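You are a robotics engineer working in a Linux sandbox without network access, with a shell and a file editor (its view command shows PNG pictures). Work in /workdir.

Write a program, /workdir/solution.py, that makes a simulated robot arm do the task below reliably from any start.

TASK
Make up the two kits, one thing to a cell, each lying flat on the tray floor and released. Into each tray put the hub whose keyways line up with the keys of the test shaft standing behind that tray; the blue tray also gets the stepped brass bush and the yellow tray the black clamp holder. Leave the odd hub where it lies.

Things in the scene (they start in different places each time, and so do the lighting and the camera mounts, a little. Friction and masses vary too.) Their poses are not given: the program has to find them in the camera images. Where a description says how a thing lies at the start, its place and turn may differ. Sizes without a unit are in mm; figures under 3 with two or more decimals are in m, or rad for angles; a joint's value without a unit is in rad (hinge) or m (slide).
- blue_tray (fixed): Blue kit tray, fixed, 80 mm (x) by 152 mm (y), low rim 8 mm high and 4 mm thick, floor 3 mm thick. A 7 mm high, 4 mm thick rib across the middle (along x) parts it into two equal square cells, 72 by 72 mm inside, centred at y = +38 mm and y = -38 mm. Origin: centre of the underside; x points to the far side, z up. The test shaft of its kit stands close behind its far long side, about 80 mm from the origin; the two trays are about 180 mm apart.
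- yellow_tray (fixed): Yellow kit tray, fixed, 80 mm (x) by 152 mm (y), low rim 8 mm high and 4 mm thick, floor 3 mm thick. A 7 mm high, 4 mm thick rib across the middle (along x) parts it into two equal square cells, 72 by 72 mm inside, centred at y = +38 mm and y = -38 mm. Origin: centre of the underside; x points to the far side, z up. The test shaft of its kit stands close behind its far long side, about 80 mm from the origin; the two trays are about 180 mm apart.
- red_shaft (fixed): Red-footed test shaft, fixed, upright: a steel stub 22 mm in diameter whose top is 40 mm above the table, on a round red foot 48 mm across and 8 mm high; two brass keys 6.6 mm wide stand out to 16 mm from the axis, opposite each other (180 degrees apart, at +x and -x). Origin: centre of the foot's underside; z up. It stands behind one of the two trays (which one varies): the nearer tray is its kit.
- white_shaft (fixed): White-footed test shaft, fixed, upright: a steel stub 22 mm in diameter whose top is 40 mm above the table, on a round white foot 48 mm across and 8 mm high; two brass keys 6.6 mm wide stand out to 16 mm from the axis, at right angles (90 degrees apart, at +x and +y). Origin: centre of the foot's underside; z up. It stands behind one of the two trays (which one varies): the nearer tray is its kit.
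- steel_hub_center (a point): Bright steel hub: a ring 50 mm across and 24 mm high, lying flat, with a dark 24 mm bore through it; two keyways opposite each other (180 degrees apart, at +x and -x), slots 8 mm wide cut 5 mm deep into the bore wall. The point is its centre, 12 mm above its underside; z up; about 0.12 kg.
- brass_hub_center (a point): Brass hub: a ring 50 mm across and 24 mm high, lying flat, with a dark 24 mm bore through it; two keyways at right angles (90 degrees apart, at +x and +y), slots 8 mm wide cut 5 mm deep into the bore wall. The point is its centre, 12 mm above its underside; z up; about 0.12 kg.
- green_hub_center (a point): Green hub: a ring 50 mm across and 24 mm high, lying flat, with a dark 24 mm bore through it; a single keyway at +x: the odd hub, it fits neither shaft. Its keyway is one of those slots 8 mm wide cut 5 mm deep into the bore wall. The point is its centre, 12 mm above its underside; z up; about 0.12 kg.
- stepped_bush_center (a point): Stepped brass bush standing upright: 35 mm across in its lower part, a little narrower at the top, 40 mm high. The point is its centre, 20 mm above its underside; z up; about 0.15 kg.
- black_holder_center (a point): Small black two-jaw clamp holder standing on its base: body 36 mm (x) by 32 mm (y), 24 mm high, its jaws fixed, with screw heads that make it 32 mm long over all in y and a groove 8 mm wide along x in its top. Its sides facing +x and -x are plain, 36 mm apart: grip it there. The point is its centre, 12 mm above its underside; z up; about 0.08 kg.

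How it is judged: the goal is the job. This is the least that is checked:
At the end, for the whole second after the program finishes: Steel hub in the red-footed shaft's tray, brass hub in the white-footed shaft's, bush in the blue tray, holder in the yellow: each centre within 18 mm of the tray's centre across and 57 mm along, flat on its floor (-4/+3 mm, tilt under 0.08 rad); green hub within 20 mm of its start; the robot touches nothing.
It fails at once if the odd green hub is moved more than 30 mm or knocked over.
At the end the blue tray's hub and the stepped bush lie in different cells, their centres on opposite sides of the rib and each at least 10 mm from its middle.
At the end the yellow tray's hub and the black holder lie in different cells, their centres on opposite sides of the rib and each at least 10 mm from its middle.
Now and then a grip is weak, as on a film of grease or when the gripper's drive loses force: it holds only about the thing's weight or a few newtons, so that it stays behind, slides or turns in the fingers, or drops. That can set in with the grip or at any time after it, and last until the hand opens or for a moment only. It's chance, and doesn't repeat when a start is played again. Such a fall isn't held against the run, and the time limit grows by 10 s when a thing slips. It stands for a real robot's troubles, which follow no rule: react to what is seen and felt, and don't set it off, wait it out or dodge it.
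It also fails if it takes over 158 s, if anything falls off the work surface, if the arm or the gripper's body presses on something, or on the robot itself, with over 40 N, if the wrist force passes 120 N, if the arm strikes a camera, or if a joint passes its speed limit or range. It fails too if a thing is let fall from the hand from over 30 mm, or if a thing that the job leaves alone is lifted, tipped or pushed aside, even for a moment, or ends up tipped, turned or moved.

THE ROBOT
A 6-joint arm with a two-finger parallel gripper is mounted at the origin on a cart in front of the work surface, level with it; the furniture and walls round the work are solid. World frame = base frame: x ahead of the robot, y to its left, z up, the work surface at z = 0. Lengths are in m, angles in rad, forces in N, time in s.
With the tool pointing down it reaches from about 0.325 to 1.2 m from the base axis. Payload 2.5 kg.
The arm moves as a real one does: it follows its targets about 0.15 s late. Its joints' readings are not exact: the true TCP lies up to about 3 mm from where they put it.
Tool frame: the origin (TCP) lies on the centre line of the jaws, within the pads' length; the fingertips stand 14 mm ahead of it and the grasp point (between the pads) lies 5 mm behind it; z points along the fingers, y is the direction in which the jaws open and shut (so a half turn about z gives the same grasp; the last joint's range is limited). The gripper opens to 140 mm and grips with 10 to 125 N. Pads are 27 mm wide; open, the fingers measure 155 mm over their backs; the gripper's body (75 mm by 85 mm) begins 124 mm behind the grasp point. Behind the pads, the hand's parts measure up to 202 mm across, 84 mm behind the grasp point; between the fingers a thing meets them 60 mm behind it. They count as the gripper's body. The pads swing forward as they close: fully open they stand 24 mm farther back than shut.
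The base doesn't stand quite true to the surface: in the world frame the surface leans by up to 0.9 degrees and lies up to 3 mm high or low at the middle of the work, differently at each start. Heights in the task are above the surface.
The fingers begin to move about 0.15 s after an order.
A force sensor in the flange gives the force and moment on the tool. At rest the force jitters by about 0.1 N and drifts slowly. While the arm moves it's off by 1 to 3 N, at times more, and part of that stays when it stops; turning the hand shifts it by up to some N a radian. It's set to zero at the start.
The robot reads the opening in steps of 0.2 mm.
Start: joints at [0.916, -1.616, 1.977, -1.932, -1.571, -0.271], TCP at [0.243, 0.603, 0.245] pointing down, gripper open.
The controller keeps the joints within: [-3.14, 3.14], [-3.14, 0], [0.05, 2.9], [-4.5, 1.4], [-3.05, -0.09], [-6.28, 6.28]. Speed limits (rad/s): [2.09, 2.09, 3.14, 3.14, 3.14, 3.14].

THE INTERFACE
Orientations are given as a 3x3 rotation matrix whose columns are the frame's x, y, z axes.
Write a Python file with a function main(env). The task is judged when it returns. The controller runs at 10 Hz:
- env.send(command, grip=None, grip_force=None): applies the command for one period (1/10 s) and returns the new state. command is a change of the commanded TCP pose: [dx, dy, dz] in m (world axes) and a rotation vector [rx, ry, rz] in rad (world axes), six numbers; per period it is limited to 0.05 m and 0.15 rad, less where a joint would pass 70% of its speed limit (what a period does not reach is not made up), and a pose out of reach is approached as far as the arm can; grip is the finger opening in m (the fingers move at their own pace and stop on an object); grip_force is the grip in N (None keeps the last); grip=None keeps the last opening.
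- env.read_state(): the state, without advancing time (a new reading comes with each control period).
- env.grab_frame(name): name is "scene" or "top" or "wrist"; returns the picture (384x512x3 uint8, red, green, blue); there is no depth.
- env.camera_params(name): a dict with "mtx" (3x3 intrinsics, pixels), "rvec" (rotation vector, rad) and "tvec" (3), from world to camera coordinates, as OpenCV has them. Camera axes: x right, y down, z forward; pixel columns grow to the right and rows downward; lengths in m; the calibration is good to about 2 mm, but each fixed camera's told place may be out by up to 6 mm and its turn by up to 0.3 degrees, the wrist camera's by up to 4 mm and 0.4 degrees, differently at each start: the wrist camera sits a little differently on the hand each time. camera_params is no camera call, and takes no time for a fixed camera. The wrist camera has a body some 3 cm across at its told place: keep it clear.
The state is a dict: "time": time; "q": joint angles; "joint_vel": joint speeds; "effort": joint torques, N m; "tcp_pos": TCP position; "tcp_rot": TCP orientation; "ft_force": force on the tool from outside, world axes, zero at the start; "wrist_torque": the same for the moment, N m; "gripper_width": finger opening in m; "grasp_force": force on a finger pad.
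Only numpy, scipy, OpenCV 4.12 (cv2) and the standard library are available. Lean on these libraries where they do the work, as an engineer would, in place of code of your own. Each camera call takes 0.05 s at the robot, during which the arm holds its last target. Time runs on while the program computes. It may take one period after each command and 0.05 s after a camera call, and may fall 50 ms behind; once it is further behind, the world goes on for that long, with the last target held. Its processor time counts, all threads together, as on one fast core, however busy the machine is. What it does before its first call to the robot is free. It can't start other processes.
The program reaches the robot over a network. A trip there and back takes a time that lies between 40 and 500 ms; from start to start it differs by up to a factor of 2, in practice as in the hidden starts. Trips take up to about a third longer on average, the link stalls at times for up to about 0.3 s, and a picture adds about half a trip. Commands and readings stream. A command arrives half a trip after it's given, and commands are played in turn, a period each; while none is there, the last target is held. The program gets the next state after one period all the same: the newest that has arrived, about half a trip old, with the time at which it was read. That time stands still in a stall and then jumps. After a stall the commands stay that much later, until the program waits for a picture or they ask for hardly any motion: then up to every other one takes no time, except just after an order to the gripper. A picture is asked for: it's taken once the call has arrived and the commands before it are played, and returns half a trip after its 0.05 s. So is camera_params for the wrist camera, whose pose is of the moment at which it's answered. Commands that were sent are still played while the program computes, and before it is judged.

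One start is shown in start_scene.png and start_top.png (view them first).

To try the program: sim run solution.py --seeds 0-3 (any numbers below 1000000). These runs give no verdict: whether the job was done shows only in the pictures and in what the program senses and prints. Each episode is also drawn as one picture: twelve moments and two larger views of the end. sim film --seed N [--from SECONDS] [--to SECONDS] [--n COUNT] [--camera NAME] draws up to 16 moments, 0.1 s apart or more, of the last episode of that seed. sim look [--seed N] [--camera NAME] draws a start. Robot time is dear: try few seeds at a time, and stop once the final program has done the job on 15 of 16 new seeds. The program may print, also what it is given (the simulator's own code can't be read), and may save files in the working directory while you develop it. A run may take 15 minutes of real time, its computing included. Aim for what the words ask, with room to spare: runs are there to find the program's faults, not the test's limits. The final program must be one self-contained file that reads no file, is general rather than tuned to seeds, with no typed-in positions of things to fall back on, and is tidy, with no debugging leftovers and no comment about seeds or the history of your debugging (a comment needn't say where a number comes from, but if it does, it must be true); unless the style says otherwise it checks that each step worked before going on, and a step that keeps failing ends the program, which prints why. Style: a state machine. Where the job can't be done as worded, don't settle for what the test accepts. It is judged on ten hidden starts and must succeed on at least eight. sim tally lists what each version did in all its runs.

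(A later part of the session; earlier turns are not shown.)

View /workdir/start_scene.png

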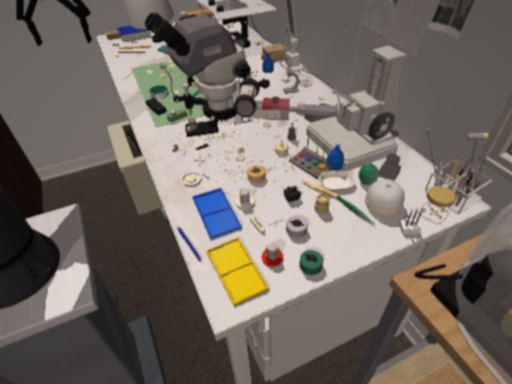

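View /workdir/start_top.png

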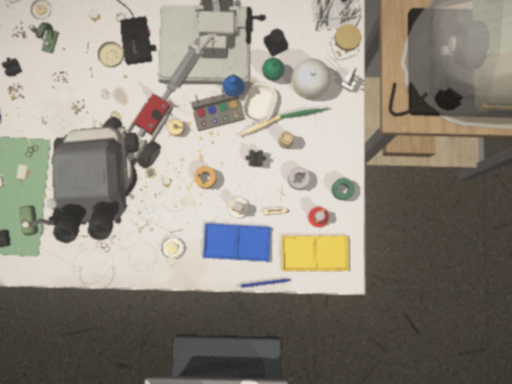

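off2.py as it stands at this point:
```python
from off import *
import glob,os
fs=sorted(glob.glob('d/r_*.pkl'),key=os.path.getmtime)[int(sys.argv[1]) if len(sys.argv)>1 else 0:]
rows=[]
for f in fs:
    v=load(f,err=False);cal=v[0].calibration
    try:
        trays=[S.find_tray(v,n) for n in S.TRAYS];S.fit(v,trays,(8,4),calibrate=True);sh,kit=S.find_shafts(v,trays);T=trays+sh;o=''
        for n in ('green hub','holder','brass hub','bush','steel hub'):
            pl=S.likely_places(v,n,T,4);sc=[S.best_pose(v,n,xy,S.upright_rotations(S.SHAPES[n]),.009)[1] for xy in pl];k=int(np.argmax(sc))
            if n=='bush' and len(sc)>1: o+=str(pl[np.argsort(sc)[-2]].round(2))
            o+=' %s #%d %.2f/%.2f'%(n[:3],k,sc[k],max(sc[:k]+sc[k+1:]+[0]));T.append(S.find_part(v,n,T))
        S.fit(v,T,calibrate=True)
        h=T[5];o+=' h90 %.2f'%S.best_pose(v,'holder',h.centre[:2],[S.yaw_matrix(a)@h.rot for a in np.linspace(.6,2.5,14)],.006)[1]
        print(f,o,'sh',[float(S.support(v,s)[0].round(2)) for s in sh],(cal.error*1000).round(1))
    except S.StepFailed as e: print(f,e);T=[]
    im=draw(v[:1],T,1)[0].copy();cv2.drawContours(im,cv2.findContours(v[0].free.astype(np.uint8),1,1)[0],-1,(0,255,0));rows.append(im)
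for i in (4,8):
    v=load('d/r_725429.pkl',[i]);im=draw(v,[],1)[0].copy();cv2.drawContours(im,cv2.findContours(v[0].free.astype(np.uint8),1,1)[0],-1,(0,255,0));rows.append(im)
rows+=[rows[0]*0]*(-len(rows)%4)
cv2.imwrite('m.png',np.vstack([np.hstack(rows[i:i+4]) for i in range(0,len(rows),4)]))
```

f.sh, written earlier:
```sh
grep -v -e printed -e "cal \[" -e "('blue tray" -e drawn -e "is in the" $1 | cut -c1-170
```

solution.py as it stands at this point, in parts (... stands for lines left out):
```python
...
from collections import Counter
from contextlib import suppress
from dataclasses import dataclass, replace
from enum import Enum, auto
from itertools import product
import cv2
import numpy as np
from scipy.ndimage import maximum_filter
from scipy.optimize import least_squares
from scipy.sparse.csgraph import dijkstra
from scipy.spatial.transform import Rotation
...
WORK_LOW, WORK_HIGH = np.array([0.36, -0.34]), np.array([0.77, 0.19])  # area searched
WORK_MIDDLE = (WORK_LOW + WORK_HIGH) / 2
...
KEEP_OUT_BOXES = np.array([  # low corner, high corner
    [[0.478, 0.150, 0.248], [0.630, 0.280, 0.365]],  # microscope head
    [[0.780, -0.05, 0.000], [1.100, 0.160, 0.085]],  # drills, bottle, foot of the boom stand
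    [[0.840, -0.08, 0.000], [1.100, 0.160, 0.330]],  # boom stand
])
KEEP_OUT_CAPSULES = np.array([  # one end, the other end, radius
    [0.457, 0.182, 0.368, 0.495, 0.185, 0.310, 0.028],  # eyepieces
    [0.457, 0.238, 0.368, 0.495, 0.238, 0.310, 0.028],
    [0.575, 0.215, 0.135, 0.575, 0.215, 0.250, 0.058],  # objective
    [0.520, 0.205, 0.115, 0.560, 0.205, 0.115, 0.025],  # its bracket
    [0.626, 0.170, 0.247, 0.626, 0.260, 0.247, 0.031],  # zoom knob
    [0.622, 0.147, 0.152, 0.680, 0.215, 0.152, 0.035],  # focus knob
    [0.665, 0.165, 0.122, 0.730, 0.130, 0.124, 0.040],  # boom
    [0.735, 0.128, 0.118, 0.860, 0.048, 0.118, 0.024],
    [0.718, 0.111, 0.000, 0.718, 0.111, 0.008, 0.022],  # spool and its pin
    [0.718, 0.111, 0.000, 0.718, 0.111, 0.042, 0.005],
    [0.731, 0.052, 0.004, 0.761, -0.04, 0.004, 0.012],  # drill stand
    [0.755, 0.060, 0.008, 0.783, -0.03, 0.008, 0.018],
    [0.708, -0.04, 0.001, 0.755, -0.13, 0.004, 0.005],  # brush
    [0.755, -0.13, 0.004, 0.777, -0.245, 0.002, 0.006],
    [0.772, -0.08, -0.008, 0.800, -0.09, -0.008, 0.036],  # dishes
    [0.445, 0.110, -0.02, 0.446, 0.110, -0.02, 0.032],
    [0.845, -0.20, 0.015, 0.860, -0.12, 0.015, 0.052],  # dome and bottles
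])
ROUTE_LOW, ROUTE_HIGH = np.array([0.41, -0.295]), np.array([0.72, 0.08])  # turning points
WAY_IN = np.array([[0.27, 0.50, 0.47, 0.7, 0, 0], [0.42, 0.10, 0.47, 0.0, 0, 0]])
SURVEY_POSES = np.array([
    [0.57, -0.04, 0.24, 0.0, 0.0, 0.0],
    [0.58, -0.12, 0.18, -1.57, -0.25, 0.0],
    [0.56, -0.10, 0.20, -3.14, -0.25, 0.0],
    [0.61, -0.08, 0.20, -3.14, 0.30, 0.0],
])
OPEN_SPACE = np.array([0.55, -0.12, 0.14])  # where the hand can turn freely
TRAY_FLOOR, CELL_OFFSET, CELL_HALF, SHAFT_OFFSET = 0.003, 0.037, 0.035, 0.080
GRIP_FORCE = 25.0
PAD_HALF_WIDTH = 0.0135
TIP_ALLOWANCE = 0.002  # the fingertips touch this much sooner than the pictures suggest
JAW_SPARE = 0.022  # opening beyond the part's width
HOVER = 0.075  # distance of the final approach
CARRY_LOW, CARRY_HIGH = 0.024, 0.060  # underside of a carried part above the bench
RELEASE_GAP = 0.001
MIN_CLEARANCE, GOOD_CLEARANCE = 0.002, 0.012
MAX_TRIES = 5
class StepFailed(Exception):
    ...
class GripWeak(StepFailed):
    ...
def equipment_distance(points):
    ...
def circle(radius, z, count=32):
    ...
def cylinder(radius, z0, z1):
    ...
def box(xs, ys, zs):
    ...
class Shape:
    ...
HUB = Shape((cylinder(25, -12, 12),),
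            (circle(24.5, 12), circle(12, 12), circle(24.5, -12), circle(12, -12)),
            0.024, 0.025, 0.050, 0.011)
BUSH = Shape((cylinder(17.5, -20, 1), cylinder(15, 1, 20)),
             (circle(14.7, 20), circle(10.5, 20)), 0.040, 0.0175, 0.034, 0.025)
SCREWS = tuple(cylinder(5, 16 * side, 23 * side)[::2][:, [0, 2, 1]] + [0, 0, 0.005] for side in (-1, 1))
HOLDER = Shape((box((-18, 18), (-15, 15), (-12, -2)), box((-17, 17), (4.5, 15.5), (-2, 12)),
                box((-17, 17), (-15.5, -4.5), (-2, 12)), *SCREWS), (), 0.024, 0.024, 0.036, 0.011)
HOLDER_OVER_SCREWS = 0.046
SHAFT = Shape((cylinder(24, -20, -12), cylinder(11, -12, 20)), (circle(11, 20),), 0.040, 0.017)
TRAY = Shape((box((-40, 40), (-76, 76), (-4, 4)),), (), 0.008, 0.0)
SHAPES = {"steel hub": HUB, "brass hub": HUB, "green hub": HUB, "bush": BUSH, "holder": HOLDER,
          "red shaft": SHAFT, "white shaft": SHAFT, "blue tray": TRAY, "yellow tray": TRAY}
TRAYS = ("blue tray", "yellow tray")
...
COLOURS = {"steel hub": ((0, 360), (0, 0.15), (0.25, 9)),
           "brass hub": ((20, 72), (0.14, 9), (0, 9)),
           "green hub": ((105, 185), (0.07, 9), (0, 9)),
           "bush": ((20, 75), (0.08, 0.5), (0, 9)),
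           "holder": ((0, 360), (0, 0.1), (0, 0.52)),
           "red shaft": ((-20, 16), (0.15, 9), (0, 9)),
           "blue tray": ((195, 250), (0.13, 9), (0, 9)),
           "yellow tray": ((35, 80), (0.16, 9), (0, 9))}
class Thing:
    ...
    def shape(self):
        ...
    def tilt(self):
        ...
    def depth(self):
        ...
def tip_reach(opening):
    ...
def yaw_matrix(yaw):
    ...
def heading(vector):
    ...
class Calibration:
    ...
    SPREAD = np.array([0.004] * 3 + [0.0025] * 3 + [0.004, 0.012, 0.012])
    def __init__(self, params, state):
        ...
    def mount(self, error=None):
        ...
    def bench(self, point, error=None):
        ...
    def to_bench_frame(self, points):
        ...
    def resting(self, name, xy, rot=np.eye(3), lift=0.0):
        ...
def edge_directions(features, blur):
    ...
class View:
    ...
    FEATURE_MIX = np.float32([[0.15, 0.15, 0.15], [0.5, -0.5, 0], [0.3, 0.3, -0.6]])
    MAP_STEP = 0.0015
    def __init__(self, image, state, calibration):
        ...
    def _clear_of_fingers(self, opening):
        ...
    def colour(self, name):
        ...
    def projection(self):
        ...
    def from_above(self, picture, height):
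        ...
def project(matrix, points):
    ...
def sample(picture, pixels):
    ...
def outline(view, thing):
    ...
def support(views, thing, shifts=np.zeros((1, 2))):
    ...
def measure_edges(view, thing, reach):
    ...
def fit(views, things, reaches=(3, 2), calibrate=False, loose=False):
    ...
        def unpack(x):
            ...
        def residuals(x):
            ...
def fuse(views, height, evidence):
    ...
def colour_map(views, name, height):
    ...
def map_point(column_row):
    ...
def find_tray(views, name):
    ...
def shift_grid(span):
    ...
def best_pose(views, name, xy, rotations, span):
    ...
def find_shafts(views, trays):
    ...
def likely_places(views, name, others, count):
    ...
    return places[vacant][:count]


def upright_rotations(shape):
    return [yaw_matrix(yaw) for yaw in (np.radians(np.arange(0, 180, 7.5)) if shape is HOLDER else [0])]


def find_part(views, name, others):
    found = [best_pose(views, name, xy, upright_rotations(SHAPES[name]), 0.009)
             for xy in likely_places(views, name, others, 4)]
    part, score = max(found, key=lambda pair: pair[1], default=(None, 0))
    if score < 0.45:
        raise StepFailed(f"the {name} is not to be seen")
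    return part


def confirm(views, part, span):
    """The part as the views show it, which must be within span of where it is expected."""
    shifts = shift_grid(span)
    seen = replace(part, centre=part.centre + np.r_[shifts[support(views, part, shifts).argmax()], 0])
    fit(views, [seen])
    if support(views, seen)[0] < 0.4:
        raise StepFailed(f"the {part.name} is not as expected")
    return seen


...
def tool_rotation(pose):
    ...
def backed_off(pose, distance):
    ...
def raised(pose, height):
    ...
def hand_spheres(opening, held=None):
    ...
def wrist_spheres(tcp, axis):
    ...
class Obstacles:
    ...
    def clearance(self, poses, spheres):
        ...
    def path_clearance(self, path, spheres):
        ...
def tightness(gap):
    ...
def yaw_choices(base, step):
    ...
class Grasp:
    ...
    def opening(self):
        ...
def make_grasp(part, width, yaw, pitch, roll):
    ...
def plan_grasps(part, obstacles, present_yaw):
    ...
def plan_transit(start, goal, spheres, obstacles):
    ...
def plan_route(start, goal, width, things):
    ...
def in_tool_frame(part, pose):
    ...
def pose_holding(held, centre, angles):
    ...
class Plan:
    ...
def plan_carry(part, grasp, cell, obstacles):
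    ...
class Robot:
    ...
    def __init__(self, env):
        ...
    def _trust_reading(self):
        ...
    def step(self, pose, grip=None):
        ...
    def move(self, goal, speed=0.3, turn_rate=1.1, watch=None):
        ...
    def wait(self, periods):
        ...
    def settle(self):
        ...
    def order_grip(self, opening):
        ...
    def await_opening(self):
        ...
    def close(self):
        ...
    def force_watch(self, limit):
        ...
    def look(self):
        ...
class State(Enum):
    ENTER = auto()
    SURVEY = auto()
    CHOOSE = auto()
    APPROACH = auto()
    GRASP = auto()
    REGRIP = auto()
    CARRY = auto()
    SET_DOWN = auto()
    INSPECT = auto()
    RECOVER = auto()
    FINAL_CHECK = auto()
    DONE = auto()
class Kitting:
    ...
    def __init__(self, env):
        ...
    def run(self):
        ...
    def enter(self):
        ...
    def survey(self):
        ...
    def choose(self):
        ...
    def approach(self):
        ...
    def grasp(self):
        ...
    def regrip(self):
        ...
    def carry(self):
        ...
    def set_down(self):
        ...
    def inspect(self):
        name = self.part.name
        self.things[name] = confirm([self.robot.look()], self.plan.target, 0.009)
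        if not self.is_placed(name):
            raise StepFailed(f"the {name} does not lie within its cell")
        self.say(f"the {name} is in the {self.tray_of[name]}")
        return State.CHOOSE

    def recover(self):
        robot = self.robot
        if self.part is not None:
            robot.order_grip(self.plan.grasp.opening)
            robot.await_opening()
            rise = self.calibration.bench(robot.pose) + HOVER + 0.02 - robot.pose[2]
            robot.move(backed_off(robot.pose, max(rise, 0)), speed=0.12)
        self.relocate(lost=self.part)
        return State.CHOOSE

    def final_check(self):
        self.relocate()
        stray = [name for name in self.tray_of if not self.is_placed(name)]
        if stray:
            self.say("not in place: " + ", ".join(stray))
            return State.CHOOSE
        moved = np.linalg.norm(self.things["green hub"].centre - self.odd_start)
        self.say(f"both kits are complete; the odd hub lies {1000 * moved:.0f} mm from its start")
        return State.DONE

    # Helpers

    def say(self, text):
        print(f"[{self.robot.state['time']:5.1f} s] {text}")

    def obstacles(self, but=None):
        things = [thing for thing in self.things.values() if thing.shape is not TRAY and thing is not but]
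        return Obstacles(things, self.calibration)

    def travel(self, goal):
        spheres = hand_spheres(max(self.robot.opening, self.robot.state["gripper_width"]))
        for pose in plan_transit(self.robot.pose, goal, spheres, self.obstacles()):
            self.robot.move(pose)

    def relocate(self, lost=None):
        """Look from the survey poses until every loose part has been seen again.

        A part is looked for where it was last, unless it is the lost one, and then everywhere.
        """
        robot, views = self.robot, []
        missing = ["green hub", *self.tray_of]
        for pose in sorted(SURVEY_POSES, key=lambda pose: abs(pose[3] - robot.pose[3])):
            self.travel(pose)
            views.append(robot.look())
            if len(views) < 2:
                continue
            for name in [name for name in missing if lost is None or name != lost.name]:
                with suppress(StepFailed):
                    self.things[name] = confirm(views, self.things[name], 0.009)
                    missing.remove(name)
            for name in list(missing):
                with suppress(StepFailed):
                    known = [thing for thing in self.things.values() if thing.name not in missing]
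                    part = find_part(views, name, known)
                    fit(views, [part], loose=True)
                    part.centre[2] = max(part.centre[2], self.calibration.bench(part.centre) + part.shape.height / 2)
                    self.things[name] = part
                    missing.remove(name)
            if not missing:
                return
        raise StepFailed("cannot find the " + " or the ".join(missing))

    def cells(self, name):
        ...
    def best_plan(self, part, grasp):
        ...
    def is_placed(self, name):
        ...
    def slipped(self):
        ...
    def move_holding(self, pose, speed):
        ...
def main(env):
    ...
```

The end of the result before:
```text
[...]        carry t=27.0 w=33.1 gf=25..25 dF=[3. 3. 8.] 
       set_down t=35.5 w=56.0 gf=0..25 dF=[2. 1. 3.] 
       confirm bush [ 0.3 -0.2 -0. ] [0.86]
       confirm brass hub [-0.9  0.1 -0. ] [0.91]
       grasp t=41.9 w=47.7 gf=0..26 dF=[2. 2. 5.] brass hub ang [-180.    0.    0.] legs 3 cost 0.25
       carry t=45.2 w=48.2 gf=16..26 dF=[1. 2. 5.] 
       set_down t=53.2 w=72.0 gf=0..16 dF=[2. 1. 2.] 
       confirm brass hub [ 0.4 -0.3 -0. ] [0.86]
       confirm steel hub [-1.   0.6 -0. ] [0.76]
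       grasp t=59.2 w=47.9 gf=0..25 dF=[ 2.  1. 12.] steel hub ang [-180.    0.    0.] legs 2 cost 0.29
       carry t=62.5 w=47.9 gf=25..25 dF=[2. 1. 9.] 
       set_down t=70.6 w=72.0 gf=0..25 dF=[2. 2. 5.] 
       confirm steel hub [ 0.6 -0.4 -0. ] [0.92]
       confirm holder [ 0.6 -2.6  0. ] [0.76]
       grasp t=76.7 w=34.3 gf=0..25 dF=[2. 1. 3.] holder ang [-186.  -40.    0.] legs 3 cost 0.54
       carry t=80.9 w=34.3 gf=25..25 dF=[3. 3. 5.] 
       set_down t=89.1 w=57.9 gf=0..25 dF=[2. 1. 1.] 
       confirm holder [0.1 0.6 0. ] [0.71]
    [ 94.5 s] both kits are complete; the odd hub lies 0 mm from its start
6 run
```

```bash
cd /workdir; python3 - <<'E'
t=open('solution.py').read()
a=t.index("def find_part");b=t.index("def confirm")
t=t[:a]+'''def find_part(views, name, others, loose=False):
    """Search the whole work area. With loose, the part may be leaning on something."""
    found = [best_pose(views, name, xy, upright_rotations(SHAPES[name]), 0.009)
             for xy in likely_places(views, name, others, 4)]
    if found:
        part = max(found, key=lambda pair: pair[1])[0]
        fit(views, [part], reaches=(4, 3, 2), loose=loose)
        if support(views, part)[0] > 0.5:
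            part.centre[2] = max(part.centre[2], views[0].calibration.bench(part.centre) + part.shape.height / 2)
            return part
    raise StepFailed(f"the {name} is not to be seen standing on the bench")


'''+t[b:]
a=t.index("    def relocate");b=t.index("    def cells")
t=t[:a]+'''    def gather_views(self):
        """Look from one survey pose after another; yield the views so far, from two on."""
        views = []
        for pose in sorted(SURVEY_POSES, key=lambda pose: abs(pose[3] - self.robot.pose[3])):
            self.travel(pose)
            views.append(self.robot.look())
            if len(views) >= 2:
                yield views

    def search(self, views, name):
        others = [thing for thing in self.things.values() if thing.name != name]
        self.things[name] = find_part(views, name, others, loose=True)

'''+t[b:]
a=t.index("    def recover");b=t.index("        stray = [")
t=t[:a]+'''    def recover(self):
        robot = self.robot
        if self.part is None:
            return State.FINAL_CHECK
        robot.order_grip(self.plan.grasp.opening)
        robot.await_opening()
        rise = self.calibration.bench(robot.pose) + HOVER + 0.02 - robot.pose[2]
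        robot.move(backed_off(robot.pose, max(rise, 0)), speed=0.12)
        for views in self.gather_views():
            with suppress(StepFailed):
                self.search(views, self.part.name)
                return State.CHOOSE
        raise StepFailed(f"the {self.part.name} is not to be seen standing on the bench")

    def final_check(self):
        unseen = ["green hub", *self.tray_of]
        for views in self.gather_views():
            for name in list(unseen):
                with suppress(StepFailed):
                    self.things[name] = confirm(views, self.things[name], 0.009)
                    unseen.remove(name)
            if not unseen:
                break
        for name in unseen:
            self.search(views, name)
'''+t[b:]
open('solution.py','w').write(t)
E
python3 off2.py | cut -c1-150 | tail -12
cat > exp4.py <<'E'
_mh=Kitting.move_holding
_st=Robot.step
def carry(self):
    name=self.part.name; tray=self.things[self.tray_of[name]]; r=self.robot
    if name not in _D:
        _D[name]=1; held=in_tool_frame(self.part,self.plan.grasp.pose); w=r.state['gripper_width']; lim=np.random.default_rng(int(r.state['time']*100)).uniform(0.0,0.03)
        def st(pose,grip=None):
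            c=pose[:3]+tool_rotation(pose).apply(held.centre); d=np.abs((c-tray.centre)@tray.rot)[:2]-[.04,.076]
            if d.max()<lim and grip is None: grip=w+0.0018; del r.step; print('   INJECT',name,c)
            _st(r,pose,grip)
        r.step=st
    return _carry(self)
_carry=Kitting.carry; Kitting.carry=carry
E
cat solution.py hook.py exp4.py > dev.py; sim run dev.py --seeds 5,21 > o.txt; sh f.sh o.txt
```

```text
d/r_649332.pkl  gre #0 0.87/0.10 hol #0 0.64/0.33 bra #0 0.87/0.21[0.62 0.15] bus #0 0.78/0.22 ste #0 0.72/0.17 h90 0.24 sh [0.55, 0.79] [ 1.9 -0.5  2
d/r_837667.pkl  gre #0 0.88/0.00 hol #0 0.60/0.27 bra #0 0.89/0.22[ 0.44 -0.09] bus #0 0.78/0.24 ste #0 0.75/0.18 h90 0.32 sh [0.61, 0.86] [ 4.6  2.8 
d/r_663549.pkl  gre #0 0.87/0.00 hol #0 0.68/0.39 bra #0 0.87/0.23[0.62 0.15] bus #0 0.80/0.21 ste #0 0.72/0.22 h90 0.31 sh [0.57, 0.83] [ 2.1 -3.6  1
d/r_777599.pkl  gre #0 0.87/0.00 hol #0 0.60/0.40 bra #0 0.87/0.20[0.62 0.15] bus #0 0.79/0.22 ste #0 0.73/0.19 h90 0.24 sh [0.56, 0.8] [  2.7   0.9  
d/r_739186.pkl  gre #0 0.86/0.00 hol #0 0.61/0.37 bra #0 0.89/0.21[ 0.47 -0.1 ] bus #0 0.82/0.26 ste #0 0.74/0.17 h90 0.29 sh [0.54, 0.85] [ 3.  -0.4 
d/r_767623.pkl  gre #0 0.86/0.09 hol #0 0.68/0.28 bra #0 0.88/0.20[0.62 0.15] bus #0 0.72/0.22 ste #0 0.70/0.18 h90 0.25 sh [0.85, 0.55] [ 2.3  1.6  5
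d/r_945222.pkl  gre #0 0.84/0.00 hol #0 0.66/0.32 bra #0 0.89/0.20[0.62 0.15] bus #0 0.81/0.21 ste #0 0.68/0.19 h90 0.30 sh [0.84, 0.52] [ 5.1  1.5  5
d/r_1198299.pkl  gre #0 0.89/0.09 hol #0 0.68/0.33 bra #0 0.89/0.22[0.62 0.15] bus #0 0.80/0.18 ste #0 0.67/0.17 h90 0.25 sh [0.57, 0.85] [ 4.9 -2.   
d/r_893238.pkl  gre #0 0.87/0.00 hol #0 0.63/0.34 bra #0 0.89/0.19[ 0.46 -0.17] bus #0 0.81/0.17 ste #0 0.64/0.24 h90 0.26 sh [0.51, 0.74] [-0.5 -2.1 
d/r_1057045.pkl  gre #0 0.87/0.00 hol #0 0.66/0.39 bra #0 0.89/0.25[0.48 0.02] bus #0 0.83/0.21 ste #0 0.76/0.15 h90 0.28 sh [0.82, 0.49] [  1.6  -4. 
d/r_675373.pkl  gre #0 0.87/0.00 hol #0 0.71/0.37 bra #0 0.90/0.20[0.62 0.15] bus #0 0.80/0.23 ste #0 0.60/0.24 h90 0.27 sh [0.83, 0.53] [ 0.   1.3  3
d/r_1110905.pkl  gre #0 0.89/0.00 hol #0 0.66/0.37 bra #0 0.90/0.22[0.62 0.15] bus #0 0.81/0.21 ste #0 0.68/0.22 h90 0.34 sh [0.77, 0.51] [ 0.2  2.6  
seed 5: ran (123.81 s, 2.61 s of it while the program computed)
  peaks (forces smoothed over 0.04 s; joint_speed as a share of its limit): {'wrist_N': 8.77, 'joint_speed': 0.45}
    d/r_753146.pkl
    [ 12.5 s] kits: {'steel hub': 'blue tray', 'brass hub': 'yellow tray', 'bush': 'blue tray', 'holder': 'yellow tray'}
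       confirm brass hub [0.2 0.2 0. ] [0.9]
       grasp t=18.5 w=48.7 gf=0..25 dF=[1. 1. 6.] brass hub ang [-180.    0.    0.] legs 2 cost 0.15
       INJECT brass hub [ 0.5069 -0.2644  0.0312]
       carry t=21.2 w=50.5 gf=0..26 dF=[2. 2. 8.] 
    [ 21.2 s] CARRY failed: the brass hub slipped out of the fingers
       refound [ 0.5071 -0.2638  0.0124] tilt 0.18
       confirm brass hub [ 0.6 -0.7 -0. ] [0.88]
       grasp t=31.4 w=48.7 gf=0..26 dF=[ 2.  2. 13.] brass hub ang [-165.    0.    0.] legs 1 cost 0.06
       carry t=32.7 w=48.7 gf=24..25 dF=[2. 1. 7.] 
    [ 38.6 s] the brass hub touched down early in its cell
       set_down t=40.4 w=72.0 gf=0..25 dF=[ 2.  1. 11.] 
       confirm brass hub [0.4 0.  0. ] [0.83]
       confirm steel hub [-1.1 -0.4 -0. ] [0.73]
       grasp t=46.8 w=48.4 gf=0..25 dF=[1. 2. 7.] steel hub ang [-150.  -12.    0.] legs 1 cost 0.17
       INJECT steel hub [0.4961 0.0271 0.0356]
       carry t=49.0 w=50.1 gf=3..25 dF=[4. 1. 9.] 
       set_down t=57.1 w=72.0 gf=0..3 dF=[2. 2. 2.] 
       confirm steel hub [ 0.5 -0.1 -0. ] [0.87]
       confirm holder [-0.4  0.8 -0. ] [0.73]
       grasp t=63.6 w=34.6 gf=0..25 dF=[4. 1. 5.] holder ang [-59.   0.   0.] legs 2 cost 0.20
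       INJECT holder [ 0.4937 -0.1406  0.033 ]
       carry t=66.7 w=36.4 gf=0..25 dF=[2. 1. 7.] 
    [ 66.7 s] CARRY failed: the holder slipped out of the fingers
       refound [ 0.4868 -0.1213  0.0093] tilt 0.26
       confirm holder [ 1.6 -4.4  0. ] [0.65]
       grasp t=78.1 w=34.6 gf=0..27 dF=[1. 2. 6.] holder ang [80.  0.  0.] legs 1 cost 0.06
       carry t=79.4 w=34.6 gf=27..27 dF=[2. 2. 7.] 
       set_down t=87.2 w=57.9 gf=0..27 dF=[1. 1. 2.] 
       confirm holder [-0.5 -0.9  0. ] [0.74]
       confirm bush [-1.2  0.5 -0. ] [0.86]
       grasp t=93.1 w=33.1 gf=0..25 dF=[2. 1. 5.] bush ang [75.  0.  0.] legs 3 cost 0.23
       carry t=94.5 w=32.0 gf=0..25 dF=[3. 1. 7.] 
    [ 94.5 s] CARRY failed: the bush slipped out of the fingers
       refound [ 0.6668 -0.0846  0.018 ] tilt 0.06
       confirm bush [-0.5  0.8  0. ] [0.86]
       grasp t=105.4 w=33.1 gf=0..25 dF=[1. 1. 4.] bush ang [-90.   0.   0.] legs 2 cost 0.23
       INJECT bush [ 0.4708 -0.0835  0.0419]
       carry t=108.2 w=34.8 gf=1..25 dF=[2. 1. 7.] 
       set_down t=116.6 w=56.0 gf=0..1 dF=[1. 1. 1.] 
       confirm bush [0.5 0.3 0. ] [0.89]
    [122.3 s] both kits are complete; the odd hub lies 0 mm from its start
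seed 21: ran (105.07 s, 2.66 s of it while the program computed)
  peaks (forces smoothed over 0.04 s; joint_speed as a share of its limit): {'wrist_N': 6.9, 'joint_speed': 0.5}
    d/r_1057045.pkl
    [ 12.8 s] kits: {'steel hub': 'blue tray', 'brass hub': 'yellow tray', 'bush': 'blue tray', 'holder': 'yellow tray'}
       confirm holder [ 0.  -0.8 -0. ] [0.74]
       grasp t=18.9 w=34.5 gf=0..26 dF=[1. 1. 4.] holder ang [-149.    0.    0.] legs 3 cost 0.15
       INJECT holder [0.5202 0.0356 0.0366]
       carry t=21.4 w=36.2 gf=0..26 dF=[2. 1. 6.] 
    [ 21.4 s] CARRY failed: the holder slipped out of the fingers
       refound [0.5323 0.0253 0.0125] tilt 0.07
       confirm bush [-0.   0.5 -0. ] [0.8]
       grasp t=31.9 w=33.1 gf=0..25 dF=[2. 1. 5.] bush ang [-180.    0.    0.] legs 4 cost 0.17
       INJECT bush [ 0.4954 -0.2782  0.0466]
       carry t=35.3 w=34.8 gf=1..25 dF=[3. 2. 8.] 
       set_down t=43.8 w=56.0 gf=0..1 dF=[1. 1. 3.] 
       confirm bush [-0.  -0.3  0. ] [0.83]
       confirm holder [ 0. -2.  0.] [0.71]
       grasp t=50.5 w=30.6 gf=0..25 dF=[4. 1. 5.] holder ang [-236.    0.    0.] legs 2 cost 1.02
       carry t=52.4 w=30.6 gf=25..25 dF=[2. 1. 5.] 
       set_down t=60.5 w=68.0 gf=0..25 dF=[1. 1. 2.] 
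       confirm holder [ 0.2  0.6 -0. ] [0.69]
       confirm steel hub [-1.4  0.2 -0. ] [0.83]
       grasp t=66.7 w=48.0 gf=0..25 dF=[2. 1. 6.] steel hub ang [-240.    0.    0.] legs 4 cost 2.25
       INJECT steel hub [ 0.4859 -0.1396  0.0739]
       carry t=70.9 w=49.8 gf=2..25 dF=[2. 2. 8.] 
       set_down t=79.6 w=72.0 gf=0..2 dF=[1. 2. 2.] 
       confirm steel hub [-0.  -0.3  0. ] [0.92]
       confirm brass hub [-1.   0.5  0. ] [0.92]
       grasp t=85.5 w=48.2 gf=0..25 dF=[1. 1. 6.] brass hub ang [-240.    0.    0.] legs 3 cost 2.27
       INJECT brass hub [ 0.5043 -0.1233  0.0736]
       carry t=89.5 w=49.9 gf=3..25 dF=[2. 2. 7.] 
       set_down t=98.2 w=72.0 gf=0..3 dF=[2. 1. 2.] 
       confirm brass hub [-0.1 -0.1  0. ] [0.86]
    [103.6 s] both kits are complete; the odd hub lies 0 mm from its start
2 run
```

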